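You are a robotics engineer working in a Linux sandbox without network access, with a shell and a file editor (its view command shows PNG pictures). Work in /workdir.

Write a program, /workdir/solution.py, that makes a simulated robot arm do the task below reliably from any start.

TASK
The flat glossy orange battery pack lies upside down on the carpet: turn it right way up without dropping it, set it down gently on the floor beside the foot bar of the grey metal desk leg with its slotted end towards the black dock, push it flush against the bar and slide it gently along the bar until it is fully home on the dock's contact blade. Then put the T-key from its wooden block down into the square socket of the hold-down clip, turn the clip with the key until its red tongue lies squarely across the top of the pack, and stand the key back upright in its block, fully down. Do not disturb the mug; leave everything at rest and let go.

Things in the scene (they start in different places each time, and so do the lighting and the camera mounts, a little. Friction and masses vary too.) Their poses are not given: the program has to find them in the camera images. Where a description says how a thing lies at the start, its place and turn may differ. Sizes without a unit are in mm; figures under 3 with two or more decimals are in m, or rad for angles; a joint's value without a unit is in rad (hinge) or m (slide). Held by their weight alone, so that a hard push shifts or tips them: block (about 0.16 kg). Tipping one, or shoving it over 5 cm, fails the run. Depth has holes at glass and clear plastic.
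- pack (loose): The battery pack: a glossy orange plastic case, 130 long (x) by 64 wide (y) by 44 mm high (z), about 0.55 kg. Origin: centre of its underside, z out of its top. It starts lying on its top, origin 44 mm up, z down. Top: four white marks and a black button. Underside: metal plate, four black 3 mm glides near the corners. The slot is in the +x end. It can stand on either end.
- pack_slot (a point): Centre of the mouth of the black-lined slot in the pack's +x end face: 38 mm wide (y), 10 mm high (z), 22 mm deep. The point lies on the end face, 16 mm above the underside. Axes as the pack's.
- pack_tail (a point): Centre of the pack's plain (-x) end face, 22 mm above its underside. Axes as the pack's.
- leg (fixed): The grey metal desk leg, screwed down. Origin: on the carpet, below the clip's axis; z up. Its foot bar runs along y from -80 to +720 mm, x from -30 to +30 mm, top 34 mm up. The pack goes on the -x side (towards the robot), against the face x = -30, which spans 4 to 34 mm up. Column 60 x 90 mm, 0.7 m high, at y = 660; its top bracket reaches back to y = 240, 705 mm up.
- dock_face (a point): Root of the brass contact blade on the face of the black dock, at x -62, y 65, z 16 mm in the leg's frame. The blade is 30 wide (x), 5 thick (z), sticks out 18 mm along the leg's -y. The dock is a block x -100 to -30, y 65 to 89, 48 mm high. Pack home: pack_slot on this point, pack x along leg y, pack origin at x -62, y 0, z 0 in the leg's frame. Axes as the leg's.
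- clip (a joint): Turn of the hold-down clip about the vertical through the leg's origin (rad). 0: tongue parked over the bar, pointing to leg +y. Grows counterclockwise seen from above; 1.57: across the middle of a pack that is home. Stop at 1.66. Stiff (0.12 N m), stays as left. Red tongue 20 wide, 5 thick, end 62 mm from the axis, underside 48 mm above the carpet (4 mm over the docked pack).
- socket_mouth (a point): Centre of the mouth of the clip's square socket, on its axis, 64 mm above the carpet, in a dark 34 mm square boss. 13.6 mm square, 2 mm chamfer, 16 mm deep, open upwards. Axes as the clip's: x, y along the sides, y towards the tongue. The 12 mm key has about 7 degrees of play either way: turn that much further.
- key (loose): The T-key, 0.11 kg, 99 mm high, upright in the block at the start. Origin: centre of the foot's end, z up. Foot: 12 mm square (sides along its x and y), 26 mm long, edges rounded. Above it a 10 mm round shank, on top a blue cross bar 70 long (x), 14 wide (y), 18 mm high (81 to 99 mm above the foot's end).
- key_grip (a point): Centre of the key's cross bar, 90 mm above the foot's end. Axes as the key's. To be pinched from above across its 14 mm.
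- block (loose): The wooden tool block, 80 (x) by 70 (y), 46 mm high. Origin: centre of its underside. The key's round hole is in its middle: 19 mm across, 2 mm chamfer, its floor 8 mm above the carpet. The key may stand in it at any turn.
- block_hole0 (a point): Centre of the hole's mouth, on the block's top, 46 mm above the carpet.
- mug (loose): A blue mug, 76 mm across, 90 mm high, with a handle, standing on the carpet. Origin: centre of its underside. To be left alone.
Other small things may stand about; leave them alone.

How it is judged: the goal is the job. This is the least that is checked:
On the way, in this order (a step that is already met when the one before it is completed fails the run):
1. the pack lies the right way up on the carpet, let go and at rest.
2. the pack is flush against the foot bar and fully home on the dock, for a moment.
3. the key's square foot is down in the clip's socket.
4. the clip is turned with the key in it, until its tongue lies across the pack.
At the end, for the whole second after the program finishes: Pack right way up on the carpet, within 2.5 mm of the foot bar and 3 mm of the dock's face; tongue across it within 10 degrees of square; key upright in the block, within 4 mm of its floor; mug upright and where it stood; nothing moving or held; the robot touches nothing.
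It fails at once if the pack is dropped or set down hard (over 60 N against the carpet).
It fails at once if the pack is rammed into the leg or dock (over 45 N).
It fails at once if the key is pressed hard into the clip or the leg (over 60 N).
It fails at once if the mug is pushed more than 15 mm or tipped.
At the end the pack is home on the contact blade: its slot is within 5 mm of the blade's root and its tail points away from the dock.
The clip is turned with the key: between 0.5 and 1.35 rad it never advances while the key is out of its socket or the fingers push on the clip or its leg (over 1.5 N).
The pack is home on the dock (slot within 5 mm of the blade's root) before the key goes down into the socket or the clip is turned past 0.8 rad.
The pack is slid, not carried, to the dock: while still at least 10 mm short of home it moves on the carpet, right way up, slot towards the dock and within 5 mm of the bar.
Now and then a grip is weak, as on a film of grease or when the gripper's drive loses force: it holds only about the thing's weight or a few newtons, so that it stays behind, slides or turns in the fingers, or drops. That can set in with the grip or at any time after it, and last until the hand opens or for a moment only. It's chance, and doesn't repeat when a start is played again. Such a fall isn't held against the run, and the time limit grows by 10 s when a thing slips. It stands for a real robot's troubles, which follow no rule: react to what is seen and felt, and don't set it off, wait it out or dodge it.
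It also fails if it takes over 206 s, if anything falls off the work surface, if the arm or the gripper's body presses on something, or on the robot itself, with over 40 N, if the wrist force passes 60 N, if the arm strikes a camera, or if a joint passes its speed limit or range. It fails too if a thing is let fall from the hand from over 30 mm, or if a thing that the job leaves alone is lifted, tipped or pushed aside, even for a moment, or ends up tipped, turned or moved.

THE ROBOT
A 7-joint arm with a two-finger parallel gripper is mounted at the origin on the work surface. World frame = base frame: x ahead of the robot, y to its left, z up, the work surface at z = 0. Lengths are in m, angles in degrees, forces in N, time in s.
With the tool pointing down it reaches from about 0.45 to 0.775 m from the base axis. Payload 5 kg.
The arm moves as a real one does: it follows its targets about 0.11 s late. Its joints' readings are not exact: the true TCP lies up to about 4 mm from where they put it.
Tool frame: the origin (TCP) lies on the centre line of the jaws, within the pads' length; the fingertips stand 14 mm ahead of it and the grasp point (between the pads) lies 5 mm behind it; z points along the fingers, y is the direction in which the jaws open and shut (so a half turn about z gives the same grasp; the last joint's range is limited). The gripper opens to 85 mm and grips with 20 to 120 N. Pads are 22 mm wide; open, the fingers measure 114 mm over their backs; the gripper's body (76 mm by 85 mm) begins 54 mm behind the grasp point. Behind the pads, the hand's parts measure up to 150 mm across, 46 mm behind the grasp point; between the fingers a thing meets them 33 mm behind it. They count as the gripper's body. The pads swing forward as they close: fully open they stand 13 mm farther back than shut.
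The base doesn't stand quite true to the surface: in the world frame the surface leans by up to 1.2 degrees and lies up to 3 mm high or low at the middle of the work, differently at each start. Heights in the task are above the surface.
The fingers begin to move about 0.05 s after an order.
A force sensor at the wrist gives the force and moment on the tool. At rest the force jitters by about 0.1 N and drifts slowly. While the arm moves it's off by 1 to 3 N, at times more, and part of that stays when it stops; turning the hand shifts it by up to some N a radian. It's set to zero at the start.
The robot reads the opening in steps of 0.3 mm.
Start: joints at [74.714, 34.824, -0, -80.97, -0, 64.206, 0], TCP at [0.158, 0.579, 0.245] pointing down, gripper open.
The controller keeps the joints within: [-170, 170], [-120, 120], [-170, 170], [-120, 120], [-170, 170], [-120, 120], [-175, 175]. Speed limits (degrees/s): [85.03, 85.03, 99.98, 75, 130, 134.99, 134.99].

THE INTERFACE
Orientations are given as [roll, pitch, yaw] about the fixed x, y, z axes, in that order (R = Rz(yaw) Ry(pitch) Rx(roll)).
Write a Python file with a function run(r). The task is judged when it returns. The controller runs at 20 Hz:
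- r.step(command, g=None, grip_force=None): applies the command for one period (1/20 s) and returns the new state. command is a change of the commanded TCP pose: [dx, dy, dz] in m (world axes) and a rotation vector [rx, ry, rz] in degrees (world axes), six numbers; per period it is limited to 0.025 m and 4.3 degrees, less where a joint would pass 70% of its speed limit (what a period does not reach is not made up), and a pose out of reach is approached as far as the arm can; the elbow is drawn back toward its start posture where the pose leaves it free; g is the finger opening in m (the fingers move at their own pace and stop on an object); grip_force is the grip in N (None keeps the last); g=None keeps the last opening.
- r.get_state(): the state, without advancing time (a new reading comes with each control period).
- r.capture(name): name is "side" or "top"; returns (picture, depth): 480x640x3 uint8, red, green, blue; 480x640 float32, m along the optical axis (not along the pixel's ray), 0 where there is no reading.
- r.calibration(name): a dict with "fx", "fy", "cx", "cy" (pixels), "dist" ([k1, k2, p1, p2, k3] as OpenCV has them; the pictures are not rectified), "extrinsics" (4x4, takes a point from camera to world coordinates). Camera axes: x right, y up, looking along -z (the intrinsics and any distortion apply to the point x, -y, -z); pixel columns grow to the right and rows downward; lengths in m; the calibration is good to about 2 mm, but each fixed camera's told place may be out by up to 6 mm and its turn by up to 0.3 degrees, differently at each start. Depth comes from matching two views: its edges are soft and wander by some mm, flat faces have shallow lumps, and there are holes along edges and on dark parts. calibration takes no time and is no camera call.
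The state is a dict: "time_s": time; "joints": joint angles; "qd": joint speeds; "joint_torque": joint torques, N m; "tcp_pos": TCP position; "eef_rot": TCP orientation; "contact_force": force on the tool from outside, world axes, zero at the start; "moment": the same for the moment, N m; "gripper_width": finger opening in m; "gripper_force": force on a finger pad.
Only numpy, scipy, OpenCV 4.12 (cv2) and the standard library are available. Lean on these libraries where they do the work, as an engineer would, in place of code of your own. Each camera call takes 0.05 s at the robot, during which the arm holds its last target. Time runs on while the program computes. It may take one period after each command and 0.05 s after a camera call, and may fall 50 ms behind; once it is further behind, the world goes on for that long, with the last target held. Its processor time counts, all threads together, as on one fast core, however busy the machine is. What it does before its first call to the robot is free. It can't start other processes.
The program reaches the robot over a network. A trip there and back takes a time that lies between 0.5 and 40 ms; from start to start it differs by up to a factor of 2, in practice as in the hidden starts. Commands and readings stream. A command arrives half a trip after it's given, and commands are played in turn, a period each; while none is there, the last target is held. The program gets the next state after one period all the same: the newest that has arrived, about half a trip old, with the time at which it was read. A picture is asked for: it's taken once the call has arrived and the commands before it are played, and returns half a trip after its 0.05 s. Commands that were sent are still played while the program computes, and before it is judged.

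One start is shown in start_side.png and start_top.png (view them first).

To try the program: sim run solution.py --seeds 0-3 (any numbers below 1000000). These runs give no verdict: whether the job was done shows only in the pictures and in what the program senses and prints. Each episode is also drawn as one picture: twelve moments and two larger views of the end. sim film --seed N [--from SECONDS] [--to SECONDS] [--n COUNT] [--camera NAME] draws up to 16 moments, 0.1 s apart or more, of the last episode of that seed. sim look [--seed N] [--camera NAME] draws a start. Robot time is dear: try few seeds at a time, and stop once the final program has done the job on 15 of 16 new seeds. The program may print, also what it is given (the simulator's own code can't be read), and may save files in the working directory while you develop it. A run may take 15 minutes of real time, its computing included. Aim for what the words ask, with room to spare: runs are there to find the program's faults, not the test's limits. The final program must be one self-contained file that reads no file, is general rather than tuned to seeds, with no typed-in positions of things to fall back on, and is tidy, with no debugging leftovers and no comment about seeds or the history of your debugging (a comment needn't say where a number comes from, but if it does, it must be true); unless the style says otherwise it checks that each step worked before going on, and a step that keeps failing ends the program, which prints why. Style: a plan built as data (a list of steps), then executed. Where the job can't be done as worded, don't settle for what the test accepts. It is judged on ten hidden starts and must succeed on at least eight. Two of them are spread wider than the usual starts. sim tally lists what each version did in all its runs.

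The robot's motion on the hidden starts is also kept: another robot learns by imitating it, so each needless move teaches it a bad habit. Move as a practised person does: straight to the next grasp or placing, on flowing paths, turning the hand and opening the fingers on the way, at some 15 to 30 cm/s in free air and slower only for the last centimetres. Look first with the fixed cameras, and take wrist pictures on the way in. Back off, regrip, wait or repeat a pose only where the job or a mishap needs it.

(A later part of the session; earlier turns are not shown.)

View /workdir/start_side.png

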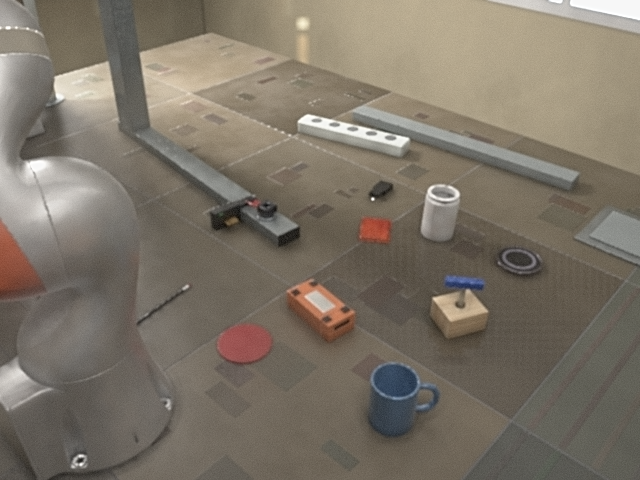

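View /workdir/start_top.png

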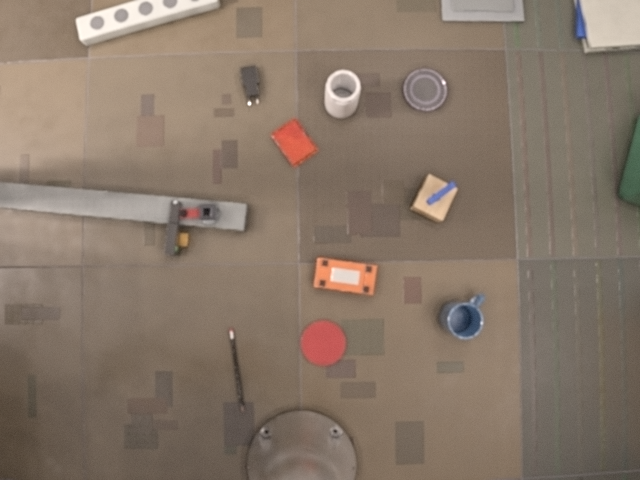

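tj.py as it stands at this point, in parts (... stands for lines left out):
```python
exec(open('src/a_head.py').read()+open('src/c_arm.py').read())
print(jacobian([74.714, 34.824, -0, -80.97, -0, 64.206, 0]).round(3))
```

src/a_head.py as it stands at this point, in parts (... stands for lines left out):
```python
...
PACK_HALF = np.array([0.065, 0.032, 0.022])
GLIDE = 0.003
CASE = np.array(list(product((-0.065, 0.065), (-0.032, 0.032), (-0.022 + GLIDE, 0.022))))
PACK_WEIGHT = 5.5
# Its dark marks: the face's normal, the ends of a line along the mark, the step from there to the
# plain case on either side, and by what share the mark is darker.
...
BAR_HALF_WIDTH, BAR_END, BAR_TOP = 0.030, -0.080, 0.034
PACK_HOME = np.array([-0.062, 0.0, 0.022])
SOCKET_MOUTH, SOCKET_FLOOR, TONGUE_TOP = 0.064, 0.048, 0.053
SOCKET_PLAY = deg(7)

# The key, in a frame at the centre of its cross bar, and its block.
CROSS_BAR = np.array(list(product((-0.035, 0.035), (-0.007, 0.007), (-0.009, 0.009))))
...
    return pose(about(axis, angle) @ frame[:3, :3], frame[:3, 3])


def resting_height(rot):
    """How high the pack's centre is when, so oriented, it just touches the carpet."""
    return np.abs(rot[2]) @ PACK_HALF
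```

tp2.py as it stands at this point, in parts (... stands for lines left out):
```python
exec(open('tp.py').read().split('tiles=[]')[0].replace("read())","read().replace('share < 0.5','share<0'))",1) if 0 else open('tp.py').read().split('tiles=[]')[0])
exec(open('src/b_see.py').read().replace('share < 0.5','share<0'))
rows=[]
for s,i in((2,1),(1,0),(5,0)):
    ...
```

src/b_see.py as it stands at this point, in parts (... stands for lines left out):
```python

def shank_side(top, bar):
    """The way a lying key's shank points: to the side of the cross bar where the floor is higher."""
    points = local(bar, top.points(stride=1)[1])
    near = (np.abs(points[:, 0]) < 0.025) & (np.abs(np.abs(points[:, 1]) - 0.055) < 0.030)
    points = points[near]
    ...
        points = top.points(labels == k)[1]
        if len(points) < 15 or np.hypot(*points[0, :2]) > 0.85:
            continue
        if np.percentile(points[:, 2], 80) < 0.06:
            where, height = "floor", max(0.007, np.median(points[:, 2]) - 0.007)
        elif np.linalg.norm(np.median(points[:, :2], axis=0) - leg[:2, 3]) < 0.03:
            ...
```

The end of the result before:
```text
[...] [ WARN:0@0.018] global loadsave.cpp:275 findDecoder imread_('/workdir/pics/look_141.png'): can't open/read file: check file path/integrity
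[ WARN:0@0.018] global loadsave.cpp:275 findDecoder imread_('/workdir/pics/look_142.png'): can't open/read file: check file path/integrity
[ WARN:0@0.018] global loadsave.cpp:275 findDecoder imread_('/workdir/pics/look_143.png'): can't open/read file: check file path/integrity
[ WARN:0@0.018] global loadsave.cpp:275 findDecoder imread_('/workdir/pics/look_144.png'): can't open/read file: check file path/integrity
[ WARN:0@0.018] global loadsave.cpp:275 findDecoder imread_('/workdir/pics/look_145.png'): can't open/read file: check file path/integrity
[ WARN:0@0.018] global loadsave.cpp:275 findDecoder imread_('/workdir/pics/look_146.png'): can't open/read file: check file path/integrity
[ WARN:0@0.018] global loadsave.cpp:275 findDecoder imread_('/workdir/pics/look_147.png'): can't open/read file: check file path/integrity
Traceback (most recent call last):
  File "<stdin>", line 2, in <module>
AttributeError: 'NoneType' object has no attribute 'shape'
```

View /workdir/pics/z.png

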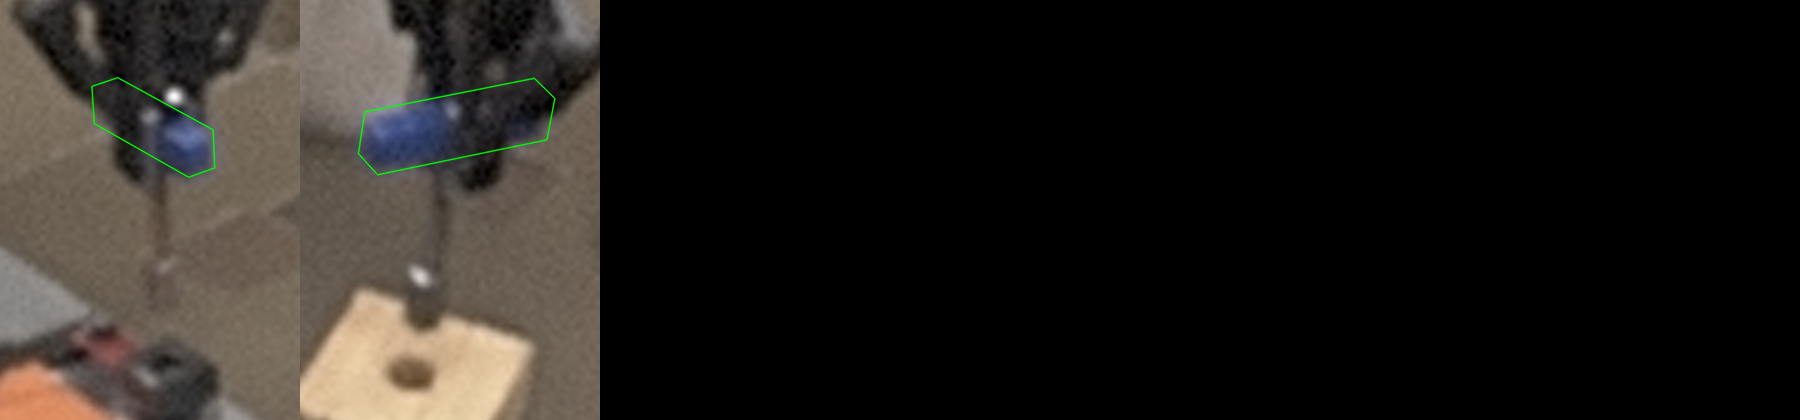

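```bash
cd /workdir; python3 - <<'E'
import cv2,numpy as np,glob,os
f=sorted(glob.glob('/workdir/pics/look_*.png'),key=os.path.getmtime)[2:];print(len(f),f[:3])
ims=[cv2.imread(x) for x in f];print(ims[0].shape)
t=[cv2.resize(i,(640,480))[100:380,120:520].copy() for k,i in enumerate(ims)]
while len(t)%6:t.append(t[0]*0)
cv2.imwrite('/workdir/pics/z.png',cv2.resize(np.vstack([np.hstack(t[i:i+6]) for i in range(0,len(t),6)]),None,fx=.8,fy=.8,interpolation=cv2.INTER_AREA))
E
```

View /workdir/pics/z.png

```text
48 ['/workdir/pics/look_3.png', '/workdir/pics/look_4.png', '/workdir/pics/look_5.png']
(480, 640, 3)
```

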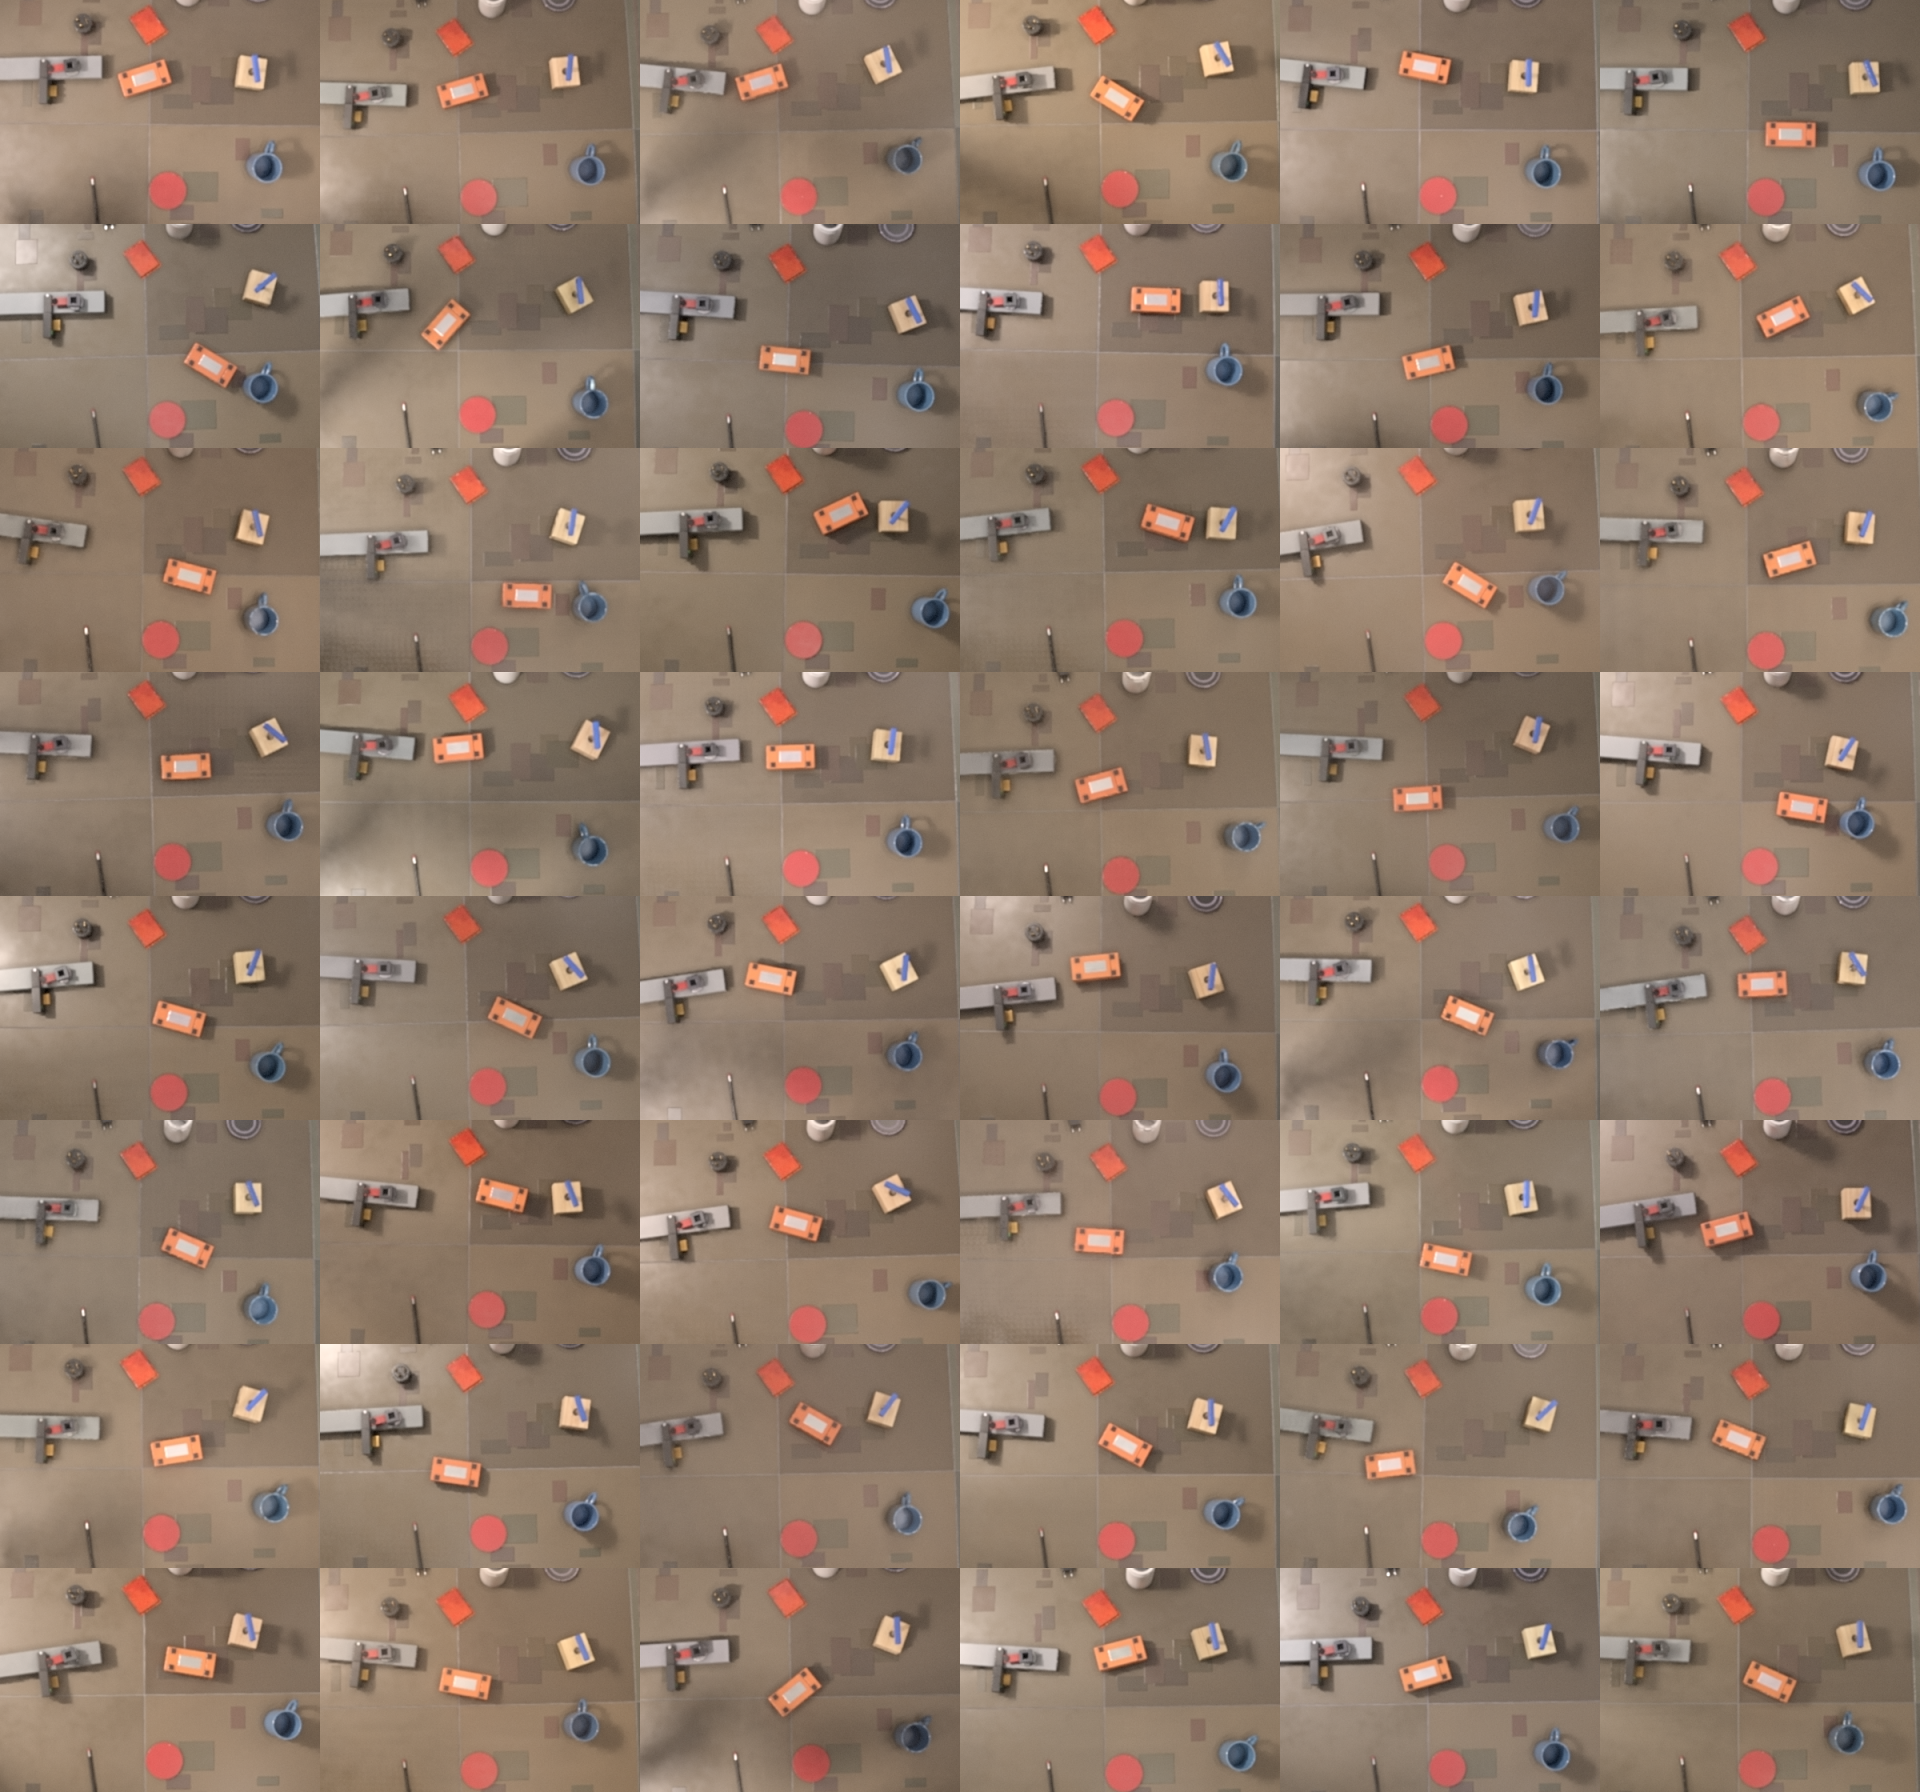

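```bash
cd /workdir; python3 - <<'E'
s=open('src/a_head.py').read()
s=s.replace("SOCKET_PLAY = deg(7)\n","").replace("PACK_WEIGHT = 5.5","PACK_WEIGHT = 5.6")
s=s.replace('''def resting_height(rot):
    """How high the pack's centre is when, so oriented, it just touches the carpet."""
    return np.abs(rot[2]) @ PACK_HALF
''','''def half_size(pack, direction):
    """How far the pack reaches from its centre in a direction."""
    return np.abs(direction @ pack[:3, :3]) @ PACK_HALF


def resting(pack, gap=0.0):
    """The pack raised or lowered until it has this gap to the carpet."""
    return shifted(pack, (half_size(pack, UP) + gap - pack[2, 3]) * UP)
''')
open('src/a_head.py','w').write(s)
s=open('src/b_see.py').read()
s=s.replace("np.percentile(points[:, 2], 80) < 0.06","np.percentile(points[:, 2], 80) < 0.075").replace("top.points(stride=1)[1]","top.points()[1]")
open('src/b_see.py','w').write(s)

s=open('src/c_arm.py').read()
s=s.replace("GRASP_POINT, FINGERTIP, PAD_HALF = 0.005, 0.019, 0.011  # behind the TCP; ahead of the grasp point","""GRASP_POINT = 0.005             # behind the TCP
FINGERTIP = 0.019               # ahead of the grasp point
SHUT_HALF = (0.011, 0.014)      # half size of the shut fingers, across and along the jaws""")
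s=s.replace('''class Path:''','''def in_reach(hand):
    """Whether the elbow can bend or stretch far enough for this pose."""
    wrist = backed(hand, LINKS[-1])[:3, 3]
    return 0.416 < np.linalg.norm(wrist - LINKS[0] * UP) < 0.80


def unwinding(start, waypoints):
    """The waypoints, with one added wherever the short way round would pass the last joint's stop."""
    way = []
    for before, waypoint in zip([start] + [w.pose for w in waypoints], waypoints):
        ends = [wrap(hand_yaw(hand) - heading(hand[:3, 3])) for hand in (before, waypoint.pose)]
        if np.ptp(ends) > deg(100):
            middle = halfway(before, waypoint.pose)
            wrong = wrap(heading(middle[:3, 3]) + np.mean(ends) - hand_yaw(middle))
            if abs(wrong) > np.pi / 2:
                way.append(waypoint._replace(pose=turned(middle, UP, wrong)))
        way.append(waypoint)
    return way


class Path:''')
a=s.index('    def travel');b=s.index('    def move')
s=s[:a]+'''    def travel(self, waypoints, watch=None):
        """Follows the waypoints, yielding after each period whether it is on the last leg.

        `watch` is called each period and may name a trouble, which stops the move.
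        """
        waypoints = unwinding(self.target, waypoints)
        path, tick = Path(self.target, waypoints), 0.0
        while tick < path.end:
            twist = self.twist_to(path.at(min(tick + 1, path.end)))
            rates = np.linalg.pinv(jacobian(self.joints_ahead), 1e-3) @ twist / PERIOD
            tick = min(tick + 1 / max(1, np.max(np.abs(rates) / JOINT_PACE)), path.end)
            leg = np.searchsorted(path.leg_starts, tick) - 1
            self.command(path.at(tick), waypoints[leg].opening)
            yield leg == len(waypoints) - 1
            if tick > 5 and np.linalg.norm(self.force) > FORCE_LIMIT:
                self.give_way(0.001 * unit(self.force))
                raise Mishap("the hand met something on its way")
            trouble = watch and watch()
            if trouble:
                self.give_way()
                raise Mishap(trouble)

'''+s[b:]
s=s.replace('''        free, feeling = None, 0
        for leg in self.travel(waypoints, lambda: not feeling and watch and watch()):
            feeling += leg == len(waypoints) - 1
''','''        free, feeling = self.steady_force(), 0
        for last_leg in self.travel(waypoints, lambda: not feeling and watch and watch()):
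            feeling += last_leg
''')
a=s.index('    def give_way');b=s.index('    def touch')
s=s[:a]+'''    def give_way(self, further=0.0):
        """Takes the target back to where the arm is."""
        back = self.tcp[:3, 3] + further - self.target[:3, 3]
        self.command(shifted(self.target, back * min(1, 0.008 / max(np.linalg.norm(back), 1e-6))))

'''+s[b:]
a=s.index('    def grasp')
s=s[:a]+'''    def grasp(self, width, grip):
        """Closes lightly, as the pads press down when they close, then firms the grip."""
        for _ in range(3):
            self.fingers(0.0, 20)
            self.target = self.tcp
            if abs(self.width - width) > 0.005:
                raise Mishap(f"the fingers closed to {self.width * 1000:.0f} mm, not {width * 1000:.0f}")
            for share in (0.6, 0.8, 1.0):
                self.command(shifted(self.target, 0.0002 * UP), grip=max(20, share * grip))
            if self.squeeze > 0.4 * grip:
                return
            note('weak squeeze', '%.1f' % self.squeeze)
            self.fingers(min(OPEN, width + 0.015), 20)
        raise Mishap("the fingers have no force")

'''
open('src/c_arm.py','w').write(s)
E
cat > src/d_job.py <<'E'

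# ---------------------------------------------------------------------------------- what is known

class Job:
    """The arm, the cameras and what is known of the scene."""

    def __init__(self, r):
        self.top, self.side = Camera(r, "top"), Camera(r, "side")
        top, side = self.top.view(), self.side.view()
        self.arm = Arm(r, level_cameras([top, side]))
        self.leg, self.pack = find_leg(top), find_pack(top, side)
        self.clip = find_clip_angle(top, self.leg)
        self.key, self.key_place = find_key(top, self.leg)
        self.reconcile_cameras(side)
        self.stowed_key = None      # the key's pose in its block, once the hand has taken it there
        self.held = None            # "pack" or "key"
        self.hold = None            # the hand's pose in the frame of what it holds
        self.free_moment = self.free_force = None       # the wrist's readings before a contact
        self.calibrated = False     # whether the arm's offset from the cameras has been measured

    def reconcile_cameras(self, side):
        """Both cameras are a little off. Where they disagree, they meet in between."""
        gaps, weights = [np.zeros(3)], [0.01]
        for shape, tint, thing in ((CASE, ORANGE, self.pack), (CROSS_BAR, BLUE, self.key)):
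            seen, share = fit_on_floor(side, shape, tint, thing, (6, 3, 2))
            gaps.append(seen[:3, 3] - thing[:3, 3])
            weights.append(share ** 3)
        gap = np.average(gaps, axis=0, weights=weights)
        self.side.frame = shifted(self.side.frame, -0.6 * gap)
        self.top.frame, self.leg, self.pack, self.key = (
            shifted(frame, 0.4 * gap) for frame in (self.top.frame, self.leg, self.pack, self.key))

    def look(self):
        top, side = self.top.view(), self.side.view()
        self.pack = find_pack(top, side)
        self.key, self.key_place = find_key(top, self.leg)
        self.clip = find_clip_angle(top, self.leg)
        note('look', self.pack_by_leg()[0], np.round(self.pack[2, :3]).tolist(), self.key_place, self.key[:3, 3], 'clip %.1f' % np.degrees(self.clip))

    def pack_by_leg(self):
        """The pack's centre in the leg's frame, and how far it is turned from pointing at the dock."""
        pack = np.linalg.inv(self.leg) @ self.pack
        return pack[:3, 3], wrap(heading(pack[:3, 0]) - np.pi / 2)

    def pack_is_home(self):
        centre, askew = self.pack_by_leg()
        return (self.pack[2, 2] > 0.9 and abs(askew) < deg(4)
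                and np.all((PACK_HOME - centre)[:2] < 0.0035) and np.linalg.norm(PACK_HOME - centre) < 0.01)

    def clip_is_across(self):
        return abs(self.clip - np.pi / 2) < deg(7)

    def held_pose(self, hand):
        return hand @ np.linalg.inv(self.hold)


def reach_for(arm, grasp, opening):
    """Comes down on a grasp from above and ends along the fingers' direction."""
    above = shifted(grasp, 0.10 * unit(UP - grasp[:3, 2]))
    arm.move([Waypoint(above, FAST, opening), Waypoint(backed(grasp, 0.025), BRISK), Waypoint(grasp, NEAR)])


# ---------------------------------------------------------------------------------- turning the pack

PACK_GRIP = 80
LEANS = deg([35, 25])       # of the hand from the vertical, when it holds the pack low; the first is best
CLEARANCE = 0.013           # under the pack while it is turned
# Places for the pack's centre in the leg's frame. The lane leaves room for a finger beside the bar.
LANE = -0.087
STANDING_SPOT, OPEN_SPOT, BESIDE_BAR = (LANE, -0.175, 0), (-0.060, -0.200, 0), (LANE, -0.050, 0)


def is_standing(pack):
    return abs(pack[2, 0]) > 0.5


def rising_side(pack):
    """The direction that the next quarter turn brings up: the tail first, and then the top."""
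    return pack[:3, 2] if is_standing(pack) else -pack[:3, 0]


def edge_grasp(pack, lean):
    """Pinches the upper edge on the rising side, with the hand leaning over it."""
    outward = rising_side(pack)
    inset, depth = (0.014, 0.020) if is_standing(pack) else (0.020, 0.016)
    point = (pack[:3, 3] + outward * (half_size(pack, outward) - inset)
             + UP * (half_size(pack, UP) - depth))
    return hand_pose(point, -outward * np.sin(lean) - UP * np.cos(lean), np.cross(outward, UP))


def swing(start, goal, clearance):
    """Poses that take the pack from start to goal, at an even gap above the carpet."""
    shift, turn = goal[:3, 3] - start[:3, 3], rotation_between(start, goal)
    return [resting(turned(shifted(start, share * shift), turn, share), clearance)
            for share in np.linspace(0, 1, 13)]


def take_pack(job, grasp):
    arm = job.arm
    job.free_moment = arm.moment
    arm.grasp(2 * half_size(job.pack, grasp[:3, 1]), PACK_GRIP)
    job.held, job.hold = "pack", np.linalg.inv(job.pack) @ grasp


def take_by_edge(job, lean):
    arm, grasp = job.arm, edge_grasp(job.pack, lean)
    if np.linalg.norm(arm.target[:3, 3] - grasp[:3, 3]) < 0.07 and arm.target[:3, 1] @ grasp[:3, 1] > 0.9:
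        # The open fingers are still round the pack: they only swing over its top.
        arm.move([Waypoint(shifted(halfway(arm.target, grasp), 0.018 * UP), BRISK, OPEN),
                  Waypoint(grasp, BRISK)])
    else:
        if arm.target[2, 3] < 0.15:
            arm.move([Waypoint(backed(arm.target, 0.05), BRISK)])
        reach_for(arm, grasp, OPEN)
    take_pack(job, grasp)


def take_from_above(job, goal):
    """Pinches the pack across its middle, with room in the wrist for the turn to `goal`."""
    arm, pack = job.arm, job.pack
    across = pack[:3, 1] if abs(pack[2, 1]) < 0.5 else pack[:3, 2]
    point = pack[:3, 3] + UP * (half_size(pack, UP) - 0.014)
    centre = job.pack_by_leg()[0]
    if centre[0] > LANE + 0.005 and not is_standing(pack):
        # No room for a finger beside the bar: take it by the part that is past the bar's end.
        lengthwise = pack[:3, 0] * np.sign(pack[:3, 0] @ job.leg[:3, 1])
        point -= lengthwise * np.clip(centre[1] - BAR_END + 0.022, 0, 0.05)
    turn = rotation_between(pack, goal)[2]
    best_yaw = heading(point) + np.clip(np.pi / 2 - abs(turn), 0, deg(60))      # halfway through the turn
    yaw = best_yaw + wrap(heading(across) + np.pi / 2 + turn / 2 - best_yaw, np.pi) - turn / 2
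    grasp = hand_down(point, yaw)
    if arm.target[2, 3] < 0.15:
        arm.move([Waypoint(backed(arm.target, 0.05), BRISK)])
    reach_for(arm, grasp, OPEN)
    take_pack(job, grasp)


def slip_watch(job):
    """Watches the wrist's moment for the pack's weight hanging where it should."""
    arm, misses = job.arm, deque([False] * 4, maxlen=4)
    width, yaw = arm.width, hand_yaw(arm.tcp)

    def trouble():
        if abs(arm.width - width) > 0.005:
            return "the pack slipped out of the fingers"
        pack = job.held_pose(arm.tcp)
        expected = np.cross(pack[:3, 3] - backed(arm.tcp, SENSOR)[:3, 3], -PACK_WEIGHT * UP)
        allowed = 0.11 + 0.25 * np.linalg.norm(expected) + 0.2 * abs(wrap(hand_yaw(arm.tcp) - yaw))
        misses.append(pack[2, 3] > half_size(pack, UP) + 0.005
                      and np.linalg.norm(arm.moment - job.free_moment - expected) > allowed)
        trace('slip', arm.moment - job.free_moment, expected, allowed, pack[2, 3] - half_size(pack, UP))
        return all(misses) and "the pack slipped in the fingers"
    return trouble


def lower_pack(job, goal, clearance, watch=None):
    """Swings the held pack over to `goal` and lowers it until it rests. Returns its felt pose."""
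    arm = job.arm
    packs = swing(job.held_pose(arm.target), goal, clearance) + [resting(goal, CLEARANCE)]
    way = [Waypoint(pack @ job.hold, BRISK) for pack in packs]
    contact = arm.touch(way + [Waypoint(resting(goal, -0.015) @ job.hold, FEEL)], 3.0, watch)
    if contact is None:
        raise Mishap("the pack did not come down on the carpet")
    return job.held_pose(contact)


def set_down(job, goal, clearance=CLEARANCE):
    """Brings the held pack to `goal`, makes sure by eye that it rests there, and lets go."""
    arm, before = job.arm, job.pack
    felt = lower_pack(job, goal, clearance, slip_watch(job))
    top, side, jaws = job.top.view(), job.side.view(), arm.tcp[:3, 1]
    sidelong, share = fit_in_hand(side, CASE, ORANGE, goal, jaws)
    note('tilt %.1f %.2f' % (np.degrees(rotation_between(goal, sidelong) @ jaws), share), felt[:3, 3] - goal[:3, 3])
    if share > 0.35 and np.linalg.norm(rotation_between(goal, sidelong)) > deg(4.5):
        raise Mishap("the pack came down tilted")
    seen, share = fit_on_floor(top, CASE, ORANGE, goal, (7, 4, 2))
    note('seen %.2f' % share, seen[:3, 3] - goal[:3, 3])
    job.pack = seen if share > 0.5 else resting(felt)
    turn = felt[:3, :3] @ before[:3, :3].T
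    if share > 0.5 and not job.calibrated and turn[2, 2] < 0.5:
        # What the arm was off by when it took the pack has been turned along with it, except along
        # the jaws, which centred it. So one quarter turn shows the whole offset.
        carried = (np.eye(3) - np.outer(jaws, jaws)) @ turn
        offset = np.linalg.solve(carried - np.eye(3), seen[:3, 3] - felt[:3, 3])
        note('offset', offset)
        job.calibrated = np.linalg.norm(offset) < 0.014
        if job.calibrated:
            arm.recalibrate(offset)
    job.held = None
    arm.release(min(OPEN, arm.width + 0.014))


def put_down_slipped_pack(job):
    """Looks how the pack now sits in the fingers, and sets it on the nearest face that it can."""
    arm = job.arm
    for attempt in range(3):
        if arm.width < 0.035:
            return
        side, jaws = job.side.view(), arm.tcp[:3, 1]
        pivoted = [job.held_pose(turned(arm.tcp, jaws, a)) for a in deg(np.arange(-75, 76, 15))]
        pivoted = [p for p in pivoted if p[2, 3] > half_size(p, UP) - 0.025] or pivoted
        pack, share = max((fit_in_hand(side, CASE, ORANGE, p, jaws, reaches=(9, 5, 2)) for p in pivoted),
                          key=lambda fit: fit[1])
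        note('slipped %.0f %.2f' % (np.degrees(rotation_between(job.held_pose(arm.tcp), pack) @ jaws), share), pack[:3, 3] - job.held_pose(arm.tcp)[:3, 3], 'gap', pack[2, 3] - half_size(pack, UP))
        if share > 0.3:
            job.hold = np.linalg.inv(pack) @ arm.tcp
        pack = job.held_pose(arm.tcp)
        if attempt and np.abs(pack[2, :3]).max() > np.cos(deg(4.5)):
            return
        goals = [resting(pose(aligning(face, UP) @ pack[:3, :3], pack[:3, 3]))
                 for face in np.vstack([pack[:3, :3].T, -pack[:3, :3].T])
                 if abs(face @ jaws) < 0.5 and face[2] > -0.5]
        goal = min(goals, key=lambda g: np.linalg.norm(rotation_between(pack, g))
                   + np.pi * ((g @ job.hold)[2, 2] > -np.cos(deg(68))))
        lower_pack(job, goal, CLEARANCE)


# ---------------------------------------------------------------------------------- docking the pack

PUSH_HEIGHT = 0.014         # of the fingertips
FLUSH_X = PACK_HOME[0] - PACK_HALF[1] - SHUT_HALF[1]        # the shut fingers against the docked pack
HOME_Y = PACK_HOME[1] - PACK_HALF[0] - SHUT_HALF[0]


def pusher(job, x, y, height=PUSH_HEIGHT):
    """The hand pointing down at a place in the leg's frame."""
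    return hand_down(place(job.leg, (x, y, height + FINGERTIP)), heading(job.leg[:3, 1]))


def push_flush(job):
    """Pushes the pack's side until it meets the bar, which also shows just where the bar is."""
    arm = job.arm
    (x, y, _), askew = job.pack_by_leg()
    margin = 0.007 if job.calibrated else 0.012
    start = min(x - PACK_HALF[1] - SHUT_HALF[1] - 0.011 - 0.02 * abs(askew), FLUSH_X - margin - 0.002)
    way = [Waypoint(backed(arm.target, 0.05), BRISK)] if arm.target[2, 3] < 0.06 else []
    way += [Waypoint(pusher(job, start, y, 0.068), FAST, 0.0),
            Waypoint(pusher(job, start, y), BRISK),
            Waypoint(pusher(job, FLUSH_X - margin, y), 0.04),
            Waypoint(pusher(job, FLUSH_X + margin + 0.002, y), FEEL)]
    contact = arm.touch(way, 6.0)
    if contact is None:
        raise Mishap("the pack did not meet the bar")
    note('flush', local(job.leg, contact[:3, 3])[0] - FLUSH_X)
    arm.recalibrate((local(job.leg, contact[:3, 3])[0] - FLUSH_X) * job.leg[:3, 0])
    job.pack = job.leg @ pose(about(UP, np.pi / 2), PACK_HOME + y * Y)


def slide_home(job):
    """Goes round to the pack's tail and pushes it until it meets the dock's face."""
    arm = job.arm
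    y = job.pack_by_leg()[0][1]
    tail, line = HOME_Y + y, PACK_HOME[0] - 0.004
    # The push slants a little towards the bar, which keeps the pack against it.
    way = [Waypoint(pusher(job, FLUSH_X - 0.012, y - 0.010), BRISK),
           Waypoint(pusher(job, FLUSH_X - 0.012, tail - 0.016), BRISK),
           Waypoint(pusher(job, line, tail - 0.014), BRISK),
           Waypoint(pusher(job, line + 0.0005, min(tail - 0.008, HOME_Y - 0.024) if y > -0.02
                           else HOME_Y - 0.024), 0.04),
           Waypoint(pusher(job, line + 0.0015, HOME_Y + 0.010), 0.012)]
    contact = arm.touch(way, 8.0)
    offset = np.inf if contact is None else local(job.leg, contact[:3, 3])[1] - HOME_Y
    note('home', offset)
    if abs(offset) > (0.007 if job.calibrated else 0.011):
        raise Mishap("the pack did not stop at the dock's face")
    arm.recalibrate(offset * job.leg[:3, 1])
    job.pack = job.leg @ pose(about(UP, np.pi / 2), PACK_HOME)


# ---------------------------------------------------------------------------------- the key

KEY_OPENING, KEY_GRIP = 0.045, 30
CARRY_HEIGHT = 0.090        # of the key's foot
FLOOR_LEAN = deg(25)        # of the hand, when it picks the key up from the carpet
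YIELD = 0.00007             # how far the hand gives way in a period, per N of side force
MOST_PLAY = deg(34)         # of the foot in the socket, from one flank to the other
# Places to try, along and across the cross bar, when the foot lands beside an opening.
SEARCH = 0.004 * np.array([(0, 0), (1, 0), (-1, 0), (0, 1), (0, -1), (1, 1), (-1, 1), (-1, -1), (1, -1),
                           (2, 0), (-2, 0)])


def key_foot(job, hand):
    return place(job.held_pose(hand), -KEY_LENGTH * UP)


def key_at(job, foot, yaw):
    """The hand's pose that has the held key upright with its foot there."""
    return pose(about(UP, yaw), foot + KEY_LENGTH * UP) @ job.hold


def take_key(job):
    """Pinches the standing key's cross bar. From over the block, the docked pack is in view."""
    arm = job.arm
    best_yaw = 0.0 if job.key_place == "block" else deg(-45)
    yaw = best_yaw + wrap(heading(job.key[:3, 0]) - best_yaw, np.pi)
    grasp, way = hand_down(job.key[:3, 3], yaw), []
    if arm.target[2, 3] < 0.06:
        away = -job.leg[:3, 1]
        way = [Waypoint(shifted(arm.target, 0.010 * away + 0.006 * UP), BRISK),
               Waypoint(shifted(arm.target, 0.040 * away + 0.090 * UP))]
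    arm.move(way + [Waypoint(backed(grasp, 0.055), FAST, KEY_OPENING),
                    Waypoint(backed(grasp, 0.015), BRISK), Waypoint(grasp, NEAR)])
    if job.key_place == "block":
        job.pack, share = fit_on_floor(job.top.view(), CASE, ORANGE, job.pack, (8, 4, 2))
        note('packhome %.2f' % share, local(job.leg, job.pack[:3, 3]) - PACK_HOME)
        if share < 0.4 or not job.pack_is_home():
            raise Mishap("the pack is not seen to be home")
    arm.grasp(0.014, KEY_GRIP)
    job.key = pose(about(UP, yaw), job.key[:3, 3])
    job.held, job.hold = "key", np.linalg.inv(job.key) @ grasp
    if job.stowed_key is None:
        job.stowed_key = job.key


def take_fallen_key(job):
    """Pinches the lying key's cross bar by its ends, with the hand leaning away from the shank."""
    arm, key = job.arm, job.key
    pointing = -key[:3, 2] * np.sin(FLOOR_LEAN) - UP * np.cos(FLOOR_LEAN)
    bearing = heading(key[:3, 3])
    yaw = bearing + wrap(heading(key[:3, 0]) + np.pi / 2 - bearing, np.pi)
    grasp = hand_pose(key[:3, 3] - 0.011 * pointing, pointing, about(UP, yaw) @ -Y)
    reach_for(arm, grasp, OPEN)
    arm.grasp(0.070, 50)
    job.held, job.hold = "key", np.linalg.inv(key) @ grasp


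def check_key_in_hand(job, thoroughly):
    """Looks whether the key has slid in the fingers and allows for it. Says whether it was seen."""
    hand = job.arm.target
    expected = job.held_pose(hand)
    pitches = deg([0, -15, 15] if thoroughly else [0])
    seen = find_held_key(job.side.view(), expected, hand[:3, 1], pitches)
    note('inhand', *([None] if seen is None else [local(expected, seen[:3, 3]), '%.1f' % np.degrees(rotation_between(expected, seen) @ hand[:3, 1])]))
    if seen is None:
        return False
    rise = seen[2, 3] - expected[2, 3]
    if thoroughly:
        job.hold = np.linalg.inv(seen) @ hand
    elif abs(rise) > 0.006:
        job.hold = np.linalg.inv(shifted(expected, rise * UP)) @ hand
    return True


def carry_key(job, mouth, yaw, thoroughly=False):
    """Draws the key straight up and carries it over, until its foot hangs just above `mouth`."""
    arm, width = job.arm, job.arm.width
    start, over = arm.target, key_at(job, np.r_[mouth[:2], CARRY_HEIGHT], yaw)
    rise = max(CARRY_HEIGHT + KEY_LENGTH - job.held_pose(start)[2, 3], 0.002)
    by_its_ends = width > 0.04
    way = []
    if job.key_place == "socket":       # turned back a little, the foot is loose
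        start = turned(start, UP, deg(-6))
        way.append(Waypoint(shifted(start, 0.003 * UP), NEAR))
    way += [Waypoint(shifted(start, 0.5 * rise * UP), 0.10), Waypoint(shifted(start, rise * UP), BRISK)]
    if job.key_place == "floor":
        way.append(Waypoint(hand_down(halfway(way[-1].pose, over)[:3, 3], hand_yaw(over))))
    way += [Waypoint(over), Waypoint(key_at(job, mouth + 0.024 * UP, yaw), BRISK)]
    job.key_place = "hand"
    arm.move(way, lambda: abs(arm.width - width) > 0.004 and "the key slipped out of the fingers")
    snap(job, 'hover')
    seen = by_its_ends or check_key_in_hand(job, thoroughly)
    arm.move([Waypoint(key_at(job, mouth + (0.006 if seen else 0.024) * UP, yaw), NEAR)])


def side_force(job, dead_band):
    """The level force on the key's foot, less a dead band. The wrist's moment shows it best."""
    arm = job.arm
    lever = key_foot(job, arm.tcp) - backed(arm.tcp, SENSOR)[:3, 3]
    load = (arm.force[2] - job.free_force[2]) * UP
    force = np.cross(arm.moment - job.free_moment - np.cross(lever, load), UP) / lever[2]
    return force * max(0.0, 1 - dead_band / max(np.linalg.norm(force), 1e-6))


def ease_key_down(job, mouth, floor):
    """Lowers the key, yielding to the chamfer's side force. Says whether it reached the floor."""
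    arm = job.arm
    touched, heights = np.inf, deque(maxlen=14)
    for _ in range(240):
        height, load = key_foot(job, arm.tcp)[2], arm.force[2] - job.free_force[2]
        heights.append(height)
        if height < floor + 0.008 and load > 3.5 and np.linalg.norm(side_force(job, 0)) < 0.4 * load:
            arm.give_way(0.0003 * UP)
            return True
        if height < floor - 0.008:
            raise Mishap("the key found nothing to stand on")
        if len(heights) == heights.maxlen and heights[0] - height < 0.0004:
            break
        step = np.clip(YIELD * side_force(job, 0.4), -0.0003, 0.0003)
        trace('ease', height, load, side_force(job, 0), arm.tcp[:3, 3])
        in_contact = abs(touched - height) < 0.001
        if load > 3 and not in_contact:
            touched, step[2] = height, height - key_foot(job, arm.target)[2]
        elif load > 3:
            step[2] = np.clip(0.00001 * (load - 7), -0.0001, 0.0003)
        elif floor + 0.010 < height < mouth - 0.006:
            step[2] = -0.0018
        else:
            step[2] = -0.0002 if in_contact else -0.0006
        arm.command(shifted(arm.target, step))
    return False


def seat_key(job, mouth, floor):
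    """Puts the foot down into the opening below it, feeling round for it if need be."""
    arm, start = job.arm, job.arm.target
    axes = job.held_pose(start)[:3, :2]
    job.free_moment, job.free_force = arm.moment, arm.steady_force()
    for number, offset in enumerate(SEARCH):
        if number:
            lift = max(0.002, mouth[2] + 0.001 - key_foot(job, arm.target)[2])
            raised = shifted(arm.target, lift * UP)
            beside = shifted(start, axes @ offset + (raised[2, 3] - start[2, 3]) * UP)
            arm.move([Waypoint(raised, 0.03), Waypoint(beside, 0.03)])
        if ease_key_down(job, mouth[2], floor):
            note('seated', number, 'along/across', (arm.tcp[:3, 3] - start[:3, 3]) @ axes, 'leg', (arm.tcp[:3, 3] - start[:3, 3]) @ job.leg[:3, :2], 'z', key_foot(job, arm.tcp)[2] - floor)
            return
    raise Mishap("the key does not go down")


def insert_key(job):
    """Of the four turns at which the foot fits, takes the one that leaves the wrist least to do."""
    yaw = np.clip(heading(job.key[:3, 0]), deg(-30), deg(45)) - np.pi / 4
    yaw += wrap(heading(job.leg[:3, 0]) + job.clip - yaw, np.pi / 2)
    mouth = place(job.leg, SOCKET_MOUTH * UP)
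    carry_key(job, mouth, yaw)
    seat_key(job, mouth, SOCKET_FLOOR)
    job.key_place = "socket"


def turn_clip(job):
    """Turns the key until its play is felt to be taken up, and from there by what the clip lacks."""
    arm, start, width = job.arm, job.arm.target, job.arm.width
    job.free_moment, job.free_force = job.free_moment, job.free_force
    lacking = np.pi / 2 - job.clip
    angle, rate, taken_up, drift = 0.0, 0.0, None, np.zeros(3)
    while rate or not angle:
        left = (MOST_PLAY + deg(40) if taken_up is None else taken_up + lacking) - angle
        rate = np.clip(min(rate + deg(0.7), 0.3 * left + deg(0.3), left), 0, 0.8 * TURN_PACE * PERIOD)
        angle += rate
        drift += np.clip(YIELD * side_force(job, 1.2), -0.0004, 0.0004)
        drift[2] = min(drift[2] + 0.0003, 0.001)
        before = wrap(hand_yaw(arm.tcp) - hand_yaw(start))
        arm.command(turned(shifted(start, drift), UP, angle))
        torque = job.free_moment[2] - arm.moment[2]
        trace('turn', torque, drift.copy(), arm.width, side_force(job, 0))
        if taken_up is None and torque > 0.07:
            taken_up = (before + wrap(hand_yaw(arm.tcp) - hand_yaw(start))) / 2
        if taken_up is None and before > MOST_PLAY + deg(5):
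            raise Mishap("the clip did not resist the key")
        if abs(arm.width - width) > 0.003:
            raise Mishap("the key turned in the fingers")
        if torque > 0.45:       # the clip's stop
            break
    note('turned play %.1f' % np.degrees(taken_up), drift)


def stow_key(job, after_slip=False):
    """Stands the key in its block, turned as it stood, so that its offset in the fingers cancels."""
    arm = job.arm
    mouth, yaw = np.r_[job.stowed_key[:2, 3], BLOCK_TOP], heading(job.stowed_key[:3, 0])
    if arm.width > 0.04:
        # Held by its ends, the key is upright when the hand leans; it is to lean towards the leg.
        yaw = heading(job.leg[:3, 3] - mouth) - heading(-job.hold[:3, 2])
    elif after_slip:
        # Broadside to the camera, both ends of the cross bar show how the key sits.
        yaw = wrap(heading(mouth - job.side.frame[:3, 3]) + np.pi / 2, np.pi)
    carry_key(job, mouth, yaw, after_slip)
    seat_key(job, mouth, HOLE_FLOOR)
    job.key = pose(about(UP, yaw), job.stowed_key[:3, 3])
    job.held, job.key_place = None, "block"
    arm.release(min(OPEN, arm.width + 0.025))
    clear = backed(arm.target, 0.03)
    arm.move([Waypoint(clear, BRISK), Waypoint(shifted(clear, 0.04 * UP), BRISK)])


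def put_down_slipped_key(job):
    """Leaves the key where it is if its foot is down in an opening, else stands it in its block."""
    arm = job.arm
    if arm.width < 0.008:
        return
    if arm.width < 0.04 and not check_key_in_hand(job, False) and job.key_place != "hand":
        return
    foot = key_foot(job, arm.tcp)
    for opening, mouth in ((job.leg, SOCKET_MOUTH), (job.stowed_key, BLOCK_TOP)):
        if np.linalg.norm(foot[:2] - opening[:2, 3]) < 0.015 and foot[2] < min(mouth - 0.008, mouth * 0.9):
            return
    stow_key(job, after_slip=True)


def check_result(job):
    """From over the block, the top camera sees the dock, and the side camera the key."""
    top, side = job.top.view(), job.side.view()
    job.clip = find_clip_angle(top, job.leg)
    job.pack = fit_on_floor(top, CASE, ORANGE, job.pack)[0]
    key, share = fit_on_floor(side, CROSS_BAR, BLUE, job.key)
    note('clip %.1f' % np.degrees(job.clip), local(job.leg, job.pack[:3, 3]) - PACK_HOME, 'key %.2f' % share, key[:3, 3] - job.key[:3, 3])
    snap(job, 'end')
    if not job.pack_is_home():
        raise Mishap("the pack is not home")
    if not job.clip_is_across():
        raise Mishap(f"the tongue lies at {np.degrees(job.clip):.0f} degrees")
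    if share < 0.25 or np.linalg.norm(key[:3, 3] - job.key[:3, 3]) > 0.012:
        raise Mishap("the key is not seen standing in its block")


# ---------------------------------------------------------------------------------- the plan

Step = namedtuple("Step", "name action arguments", defaults=((),))
ATTEMPTS = 3


def moving_steps(goal, clearance):
    return [Step("take the pack from above", take_from_above, (goal,)),
            Step("move the pack", set_down, (goal, clearance))]


def quarter_turn_steps(name, leg, pack, spot):
    """Steps that bring the pack's rising side up and end at `spot`, and the pack's pose after them.

    If the leaning hand cannot do it from where the pack is, the pack is first moved.
    """
    askew = wrap(heading(rising_side(pack)) - heading(leg[:3, 1]))
    lined_up = about(UP, -askew) @ pack[:3, :3]
    goal = resting(pose(aligning(leg[:3, 1], UP) @ lined_up, place(leg, spot)))
    leans = [np.pi / 2 - LEANS[0]] if is_standing(pack) else LEANS

    def feasible(lean):
        grasp = edge_grasp(pack, lean)
        hands = [p @ np.linalg.inv(pack) @ grasp for p in swing(pack, goal, CLEARANCE)[:5]]
        return abs(askew) < deg(55) and all(map(in_reach, hands + [backed(grasp, 0.05)]))

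    steps, lean = [], next(filter(feasible, leans), None)
    if lean is None:
        steps, lean = moving_steps(resting(pose(lined_up, place(leg, OPEN_SPOT))), clearance_for(leg, pack)), leans[0]
    return steps + [Step(f"take the pack to {name}", take_by_edge, (lean,)),
                    Step(name, set_down, (goal,))], goal


def clearance_for(leg, pack):
    """A pack that is moved from beyond the foot bar is lifted over it."""
    x, y, _ = local(leg, pack[:3, 3])
    return BAR_TOP + 0.02 if x > LANE + 0.02 and y > BAR_END - 0.085 else CLEARANCE


def pack_steps(job):
    leg, pack, steps = job.leg, job.pack, []
    if pack[2, 2] < 0.5 and not is_standing(pack):
        steps, pack = quarter_turn_steps("stand it on end", leg, pack, STANDING_SPOT)
    if is_standing(pack):
        more, pack = quarter_turn_steps("lay it down", leg, pack, BESIDE_BAR if pack[2, 0] < 0 else OPEN_SPOT)
        steps += more
    x, y, _ = local(leg, pack[:3, 3])
    if not (pack[:3, 0] @ leg[:3, 1] > np.cos(deg(10)) and LANE - 0.025 < x < 0 and -0.068 < y < 0.01):
        beside_bar = resting(leg @ pose(about(UP, np.pi / 2), BESIDE_BAR))
        steps += moving_steps(beside_bar, clearance_for(leg, pack))
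    return steps + [Step("push the pack flush", push_flush), Step("slide the pack home", slide_home)]


def build_plan(job):
    """The steps that are left, given how things lie."""
    plan = [] if job.pack_is_home() else pack_steps(job)
    take, stow = Step("take the key", take_key), Step("stand the key in its block", stow_key)
    if job.key_place == "floor":
        plan += [Step("pick the key up", take_fallen_key), stow]
    if not job.clip_is_across():
        plan += [take] if job.key_place == "socket" else [take, Step("insert the key", insert_key)]
        plan += [Step("turn the clip", turn_clip), stow]
    elif job.key_place == "socket":
        plan += [take, stow]
    return plan


def recover(job):
    """Puts down what the hand still holds, takes the arm out of the cameras' way and looks again."""
    arm = job.arm
    arm.hold(4)
    if job.held == "pack":
        put_down_slipped_pack(job)
    elif job.held == "key":
        put_down_slipped_key(job)
    if job.held and arm.width > 0.008:
        arm.release(min(OPEN, arm.width + 0.016))
    job.held = None
    clear = backed(arm.target, 0.04)
    bearing = heading(job.leg[:3, 3]) + deg(36)
    aside = hand_down(about(UP, bearing) @ (0.54, 0, 0.24), bearing + deg(20))
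    arm.move([Waypoint(clear, BRISK), Waypoint(shifted(clear, max(0.0, 0.19 - clear[2, 3]) * UP)),
              Waypoint(aside, FAST, OPEN)])
    arm.hold(2)
    arm.target = arm.tcp
    job.look()


def run(r):
    try:
        job = Job(r)
    except Mishap as mishap:
        print(f"Stopped before moving: {mishap}.")
        return
    note('start', job.leg[:3, 3], job.pack[:3, 3], 'yaw %.0f clip %.1f' % (np.degrees(heading(job.pack[:3, 0])), np.degrees(job.clip)))
    plan = deque(build_plan(job) + [Step("check the result", check_result)])
    failures = Counter()
    while plan:
        step = plan.popleft()
        try:
            step.action(job, *step.arguments)
        except Mishap as mishap:
            failures[step.name] += 1
            print(f"'{step.name}' failed: {mishap}.")
            note('mishap')
            if failures[step.name] > ATTEMPTS:
                print(f"Stopped: '{step.name}' keeps failing.")
                return
            plan = deque([Step("recover", recover)])
            continue
        if step.action is recover:
            plan = deque(build_plan(job))
            if plan:
                plan.append(Step("check the result", check_result))
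    print("Done: the pack is docked and clipped, and the key is back in its block.")
E
python3 - <<'E'
s=open('/workdir/src/d_job.py').read()
s=s.replace("    job.free_moment, job.free_force = job.free_moment, job.free_force\n","")
s=s.replace("""            raise Mishap("the pack is not seen to be home")
""","""            raise Mishap("the pack is not seen to be home")
    job.free_moment, job.free_force = arm.moment, arm.steady_force()
""")
s=s.replace("foot[2] < min(mouth - 0.008, mouth * 0.9)","foot[2] < mouth - 0.008")
s=s.replace("""           Waypoint(pusher(job, line + 0.0005, min(tail - 0.008, HOME_Y - 0.024) if y > -0.02
                           else HOME_Y - 0.024), 0.04),""","""           Waypoint(pusher(job, line + 0.0005, max(tail - 0.008, HOME_Y - 0.024)), 0.04),""")
open('/workdir/src/d_job.py','w').write(s)
E
./go.sh 1 2
```

```text
seed 1: ran (51.24 s, 0.22 s of it while the program computed)
  peaks (forces smoothed over 0.04 s; joint_speed as a share of its limit): {'wrist_N': 23.58, 'joint_speed': 0.58}
  printed:
    0.00 start [576.2 244.8   0. ] [592.2  38.9  22. ] yaw -85 clip 12.5
    'stand it on end' failed: the pack slipped in the fingers.
    4.85 mishap
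    8.15 look [ -20.7 -203.2   22. ] [0.0, 0.0, -1.0] block [ 589.6 -301.3   98. ] clip 12.2
    14.43 tilt -0.9 0.87 [-0.1 -0.1  5.2]
    14.43 seen 0.72 [1.4 6.5 0. ]
    14.43 offset [-1.5 -6.  -0.6]
    20.47 tilt 0.8 0.75 [-0.1 -0.   3.6]
    20.47 seen 0.69 [-2.7 -1.9  0. ]
    24.90 flush 6.8
    29.30 home 0.4
    32.10 packhome 0.93 [ 0.6  1.4 -0. ]
    35.67 inhand [ 0.3 -0.   2.6] -0.1
    40.32 seated 1 along/across [4.  0.4] leg [ 1.2 -3.9] z -2.0
    42.22 turned play 13.4 [2.  5.2 1. ]
    45.07 inhand [ 5.5 -0.   0.8] 0.3
    48.42 seated 0 along/across [ 0.2 -0. ] leg [ 0.2 -0.1] z -0.5
    49.58 clip 87.4 [ 1.1  1.6 -0. ] key 0.30 [ 3.2 -3.9  0. ]
    Done: the pack is docked and clipped, and the key is back in its block.
seed 1 drawn, picture: /workdir/pics/film_13_1.png
1 run
seed 2: stopped at 17.47 s: the force at the wrist passed 60 N (17.47 s, 0.29 s of it while the program computed)
  peaks (forces smoothed over 0.04 s; joint_speed as a share of its limit): {'wrist_N': 63.58, 'joint_speed': 0.61}
  printed:
    0.00 start [574.6 210.3   0. ] [452.1  81.   22. ] yaw -72 clip 4.8
    7.05 tilt 6.4 0.81 [ 0.1 -0.   7. ]
    'stand it on end' failed: the pack came down tilted.
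    7.05 mishap
    7.38 slipped 7 0.75 [0.3 2.2 0.9] gap 5.8
    8.63 slipped -1 0.83 [-0.  -0.3 -0.3] gap 6.2
    12.03 look [ -79.  -160.9   65. ] [-1.0, 0.0, 0.0] block [ 615.5 -283.2   98. ] clip 5.2
seed 2 drawn, picture: /workdir/pics/film_14_2.png
1 run
```

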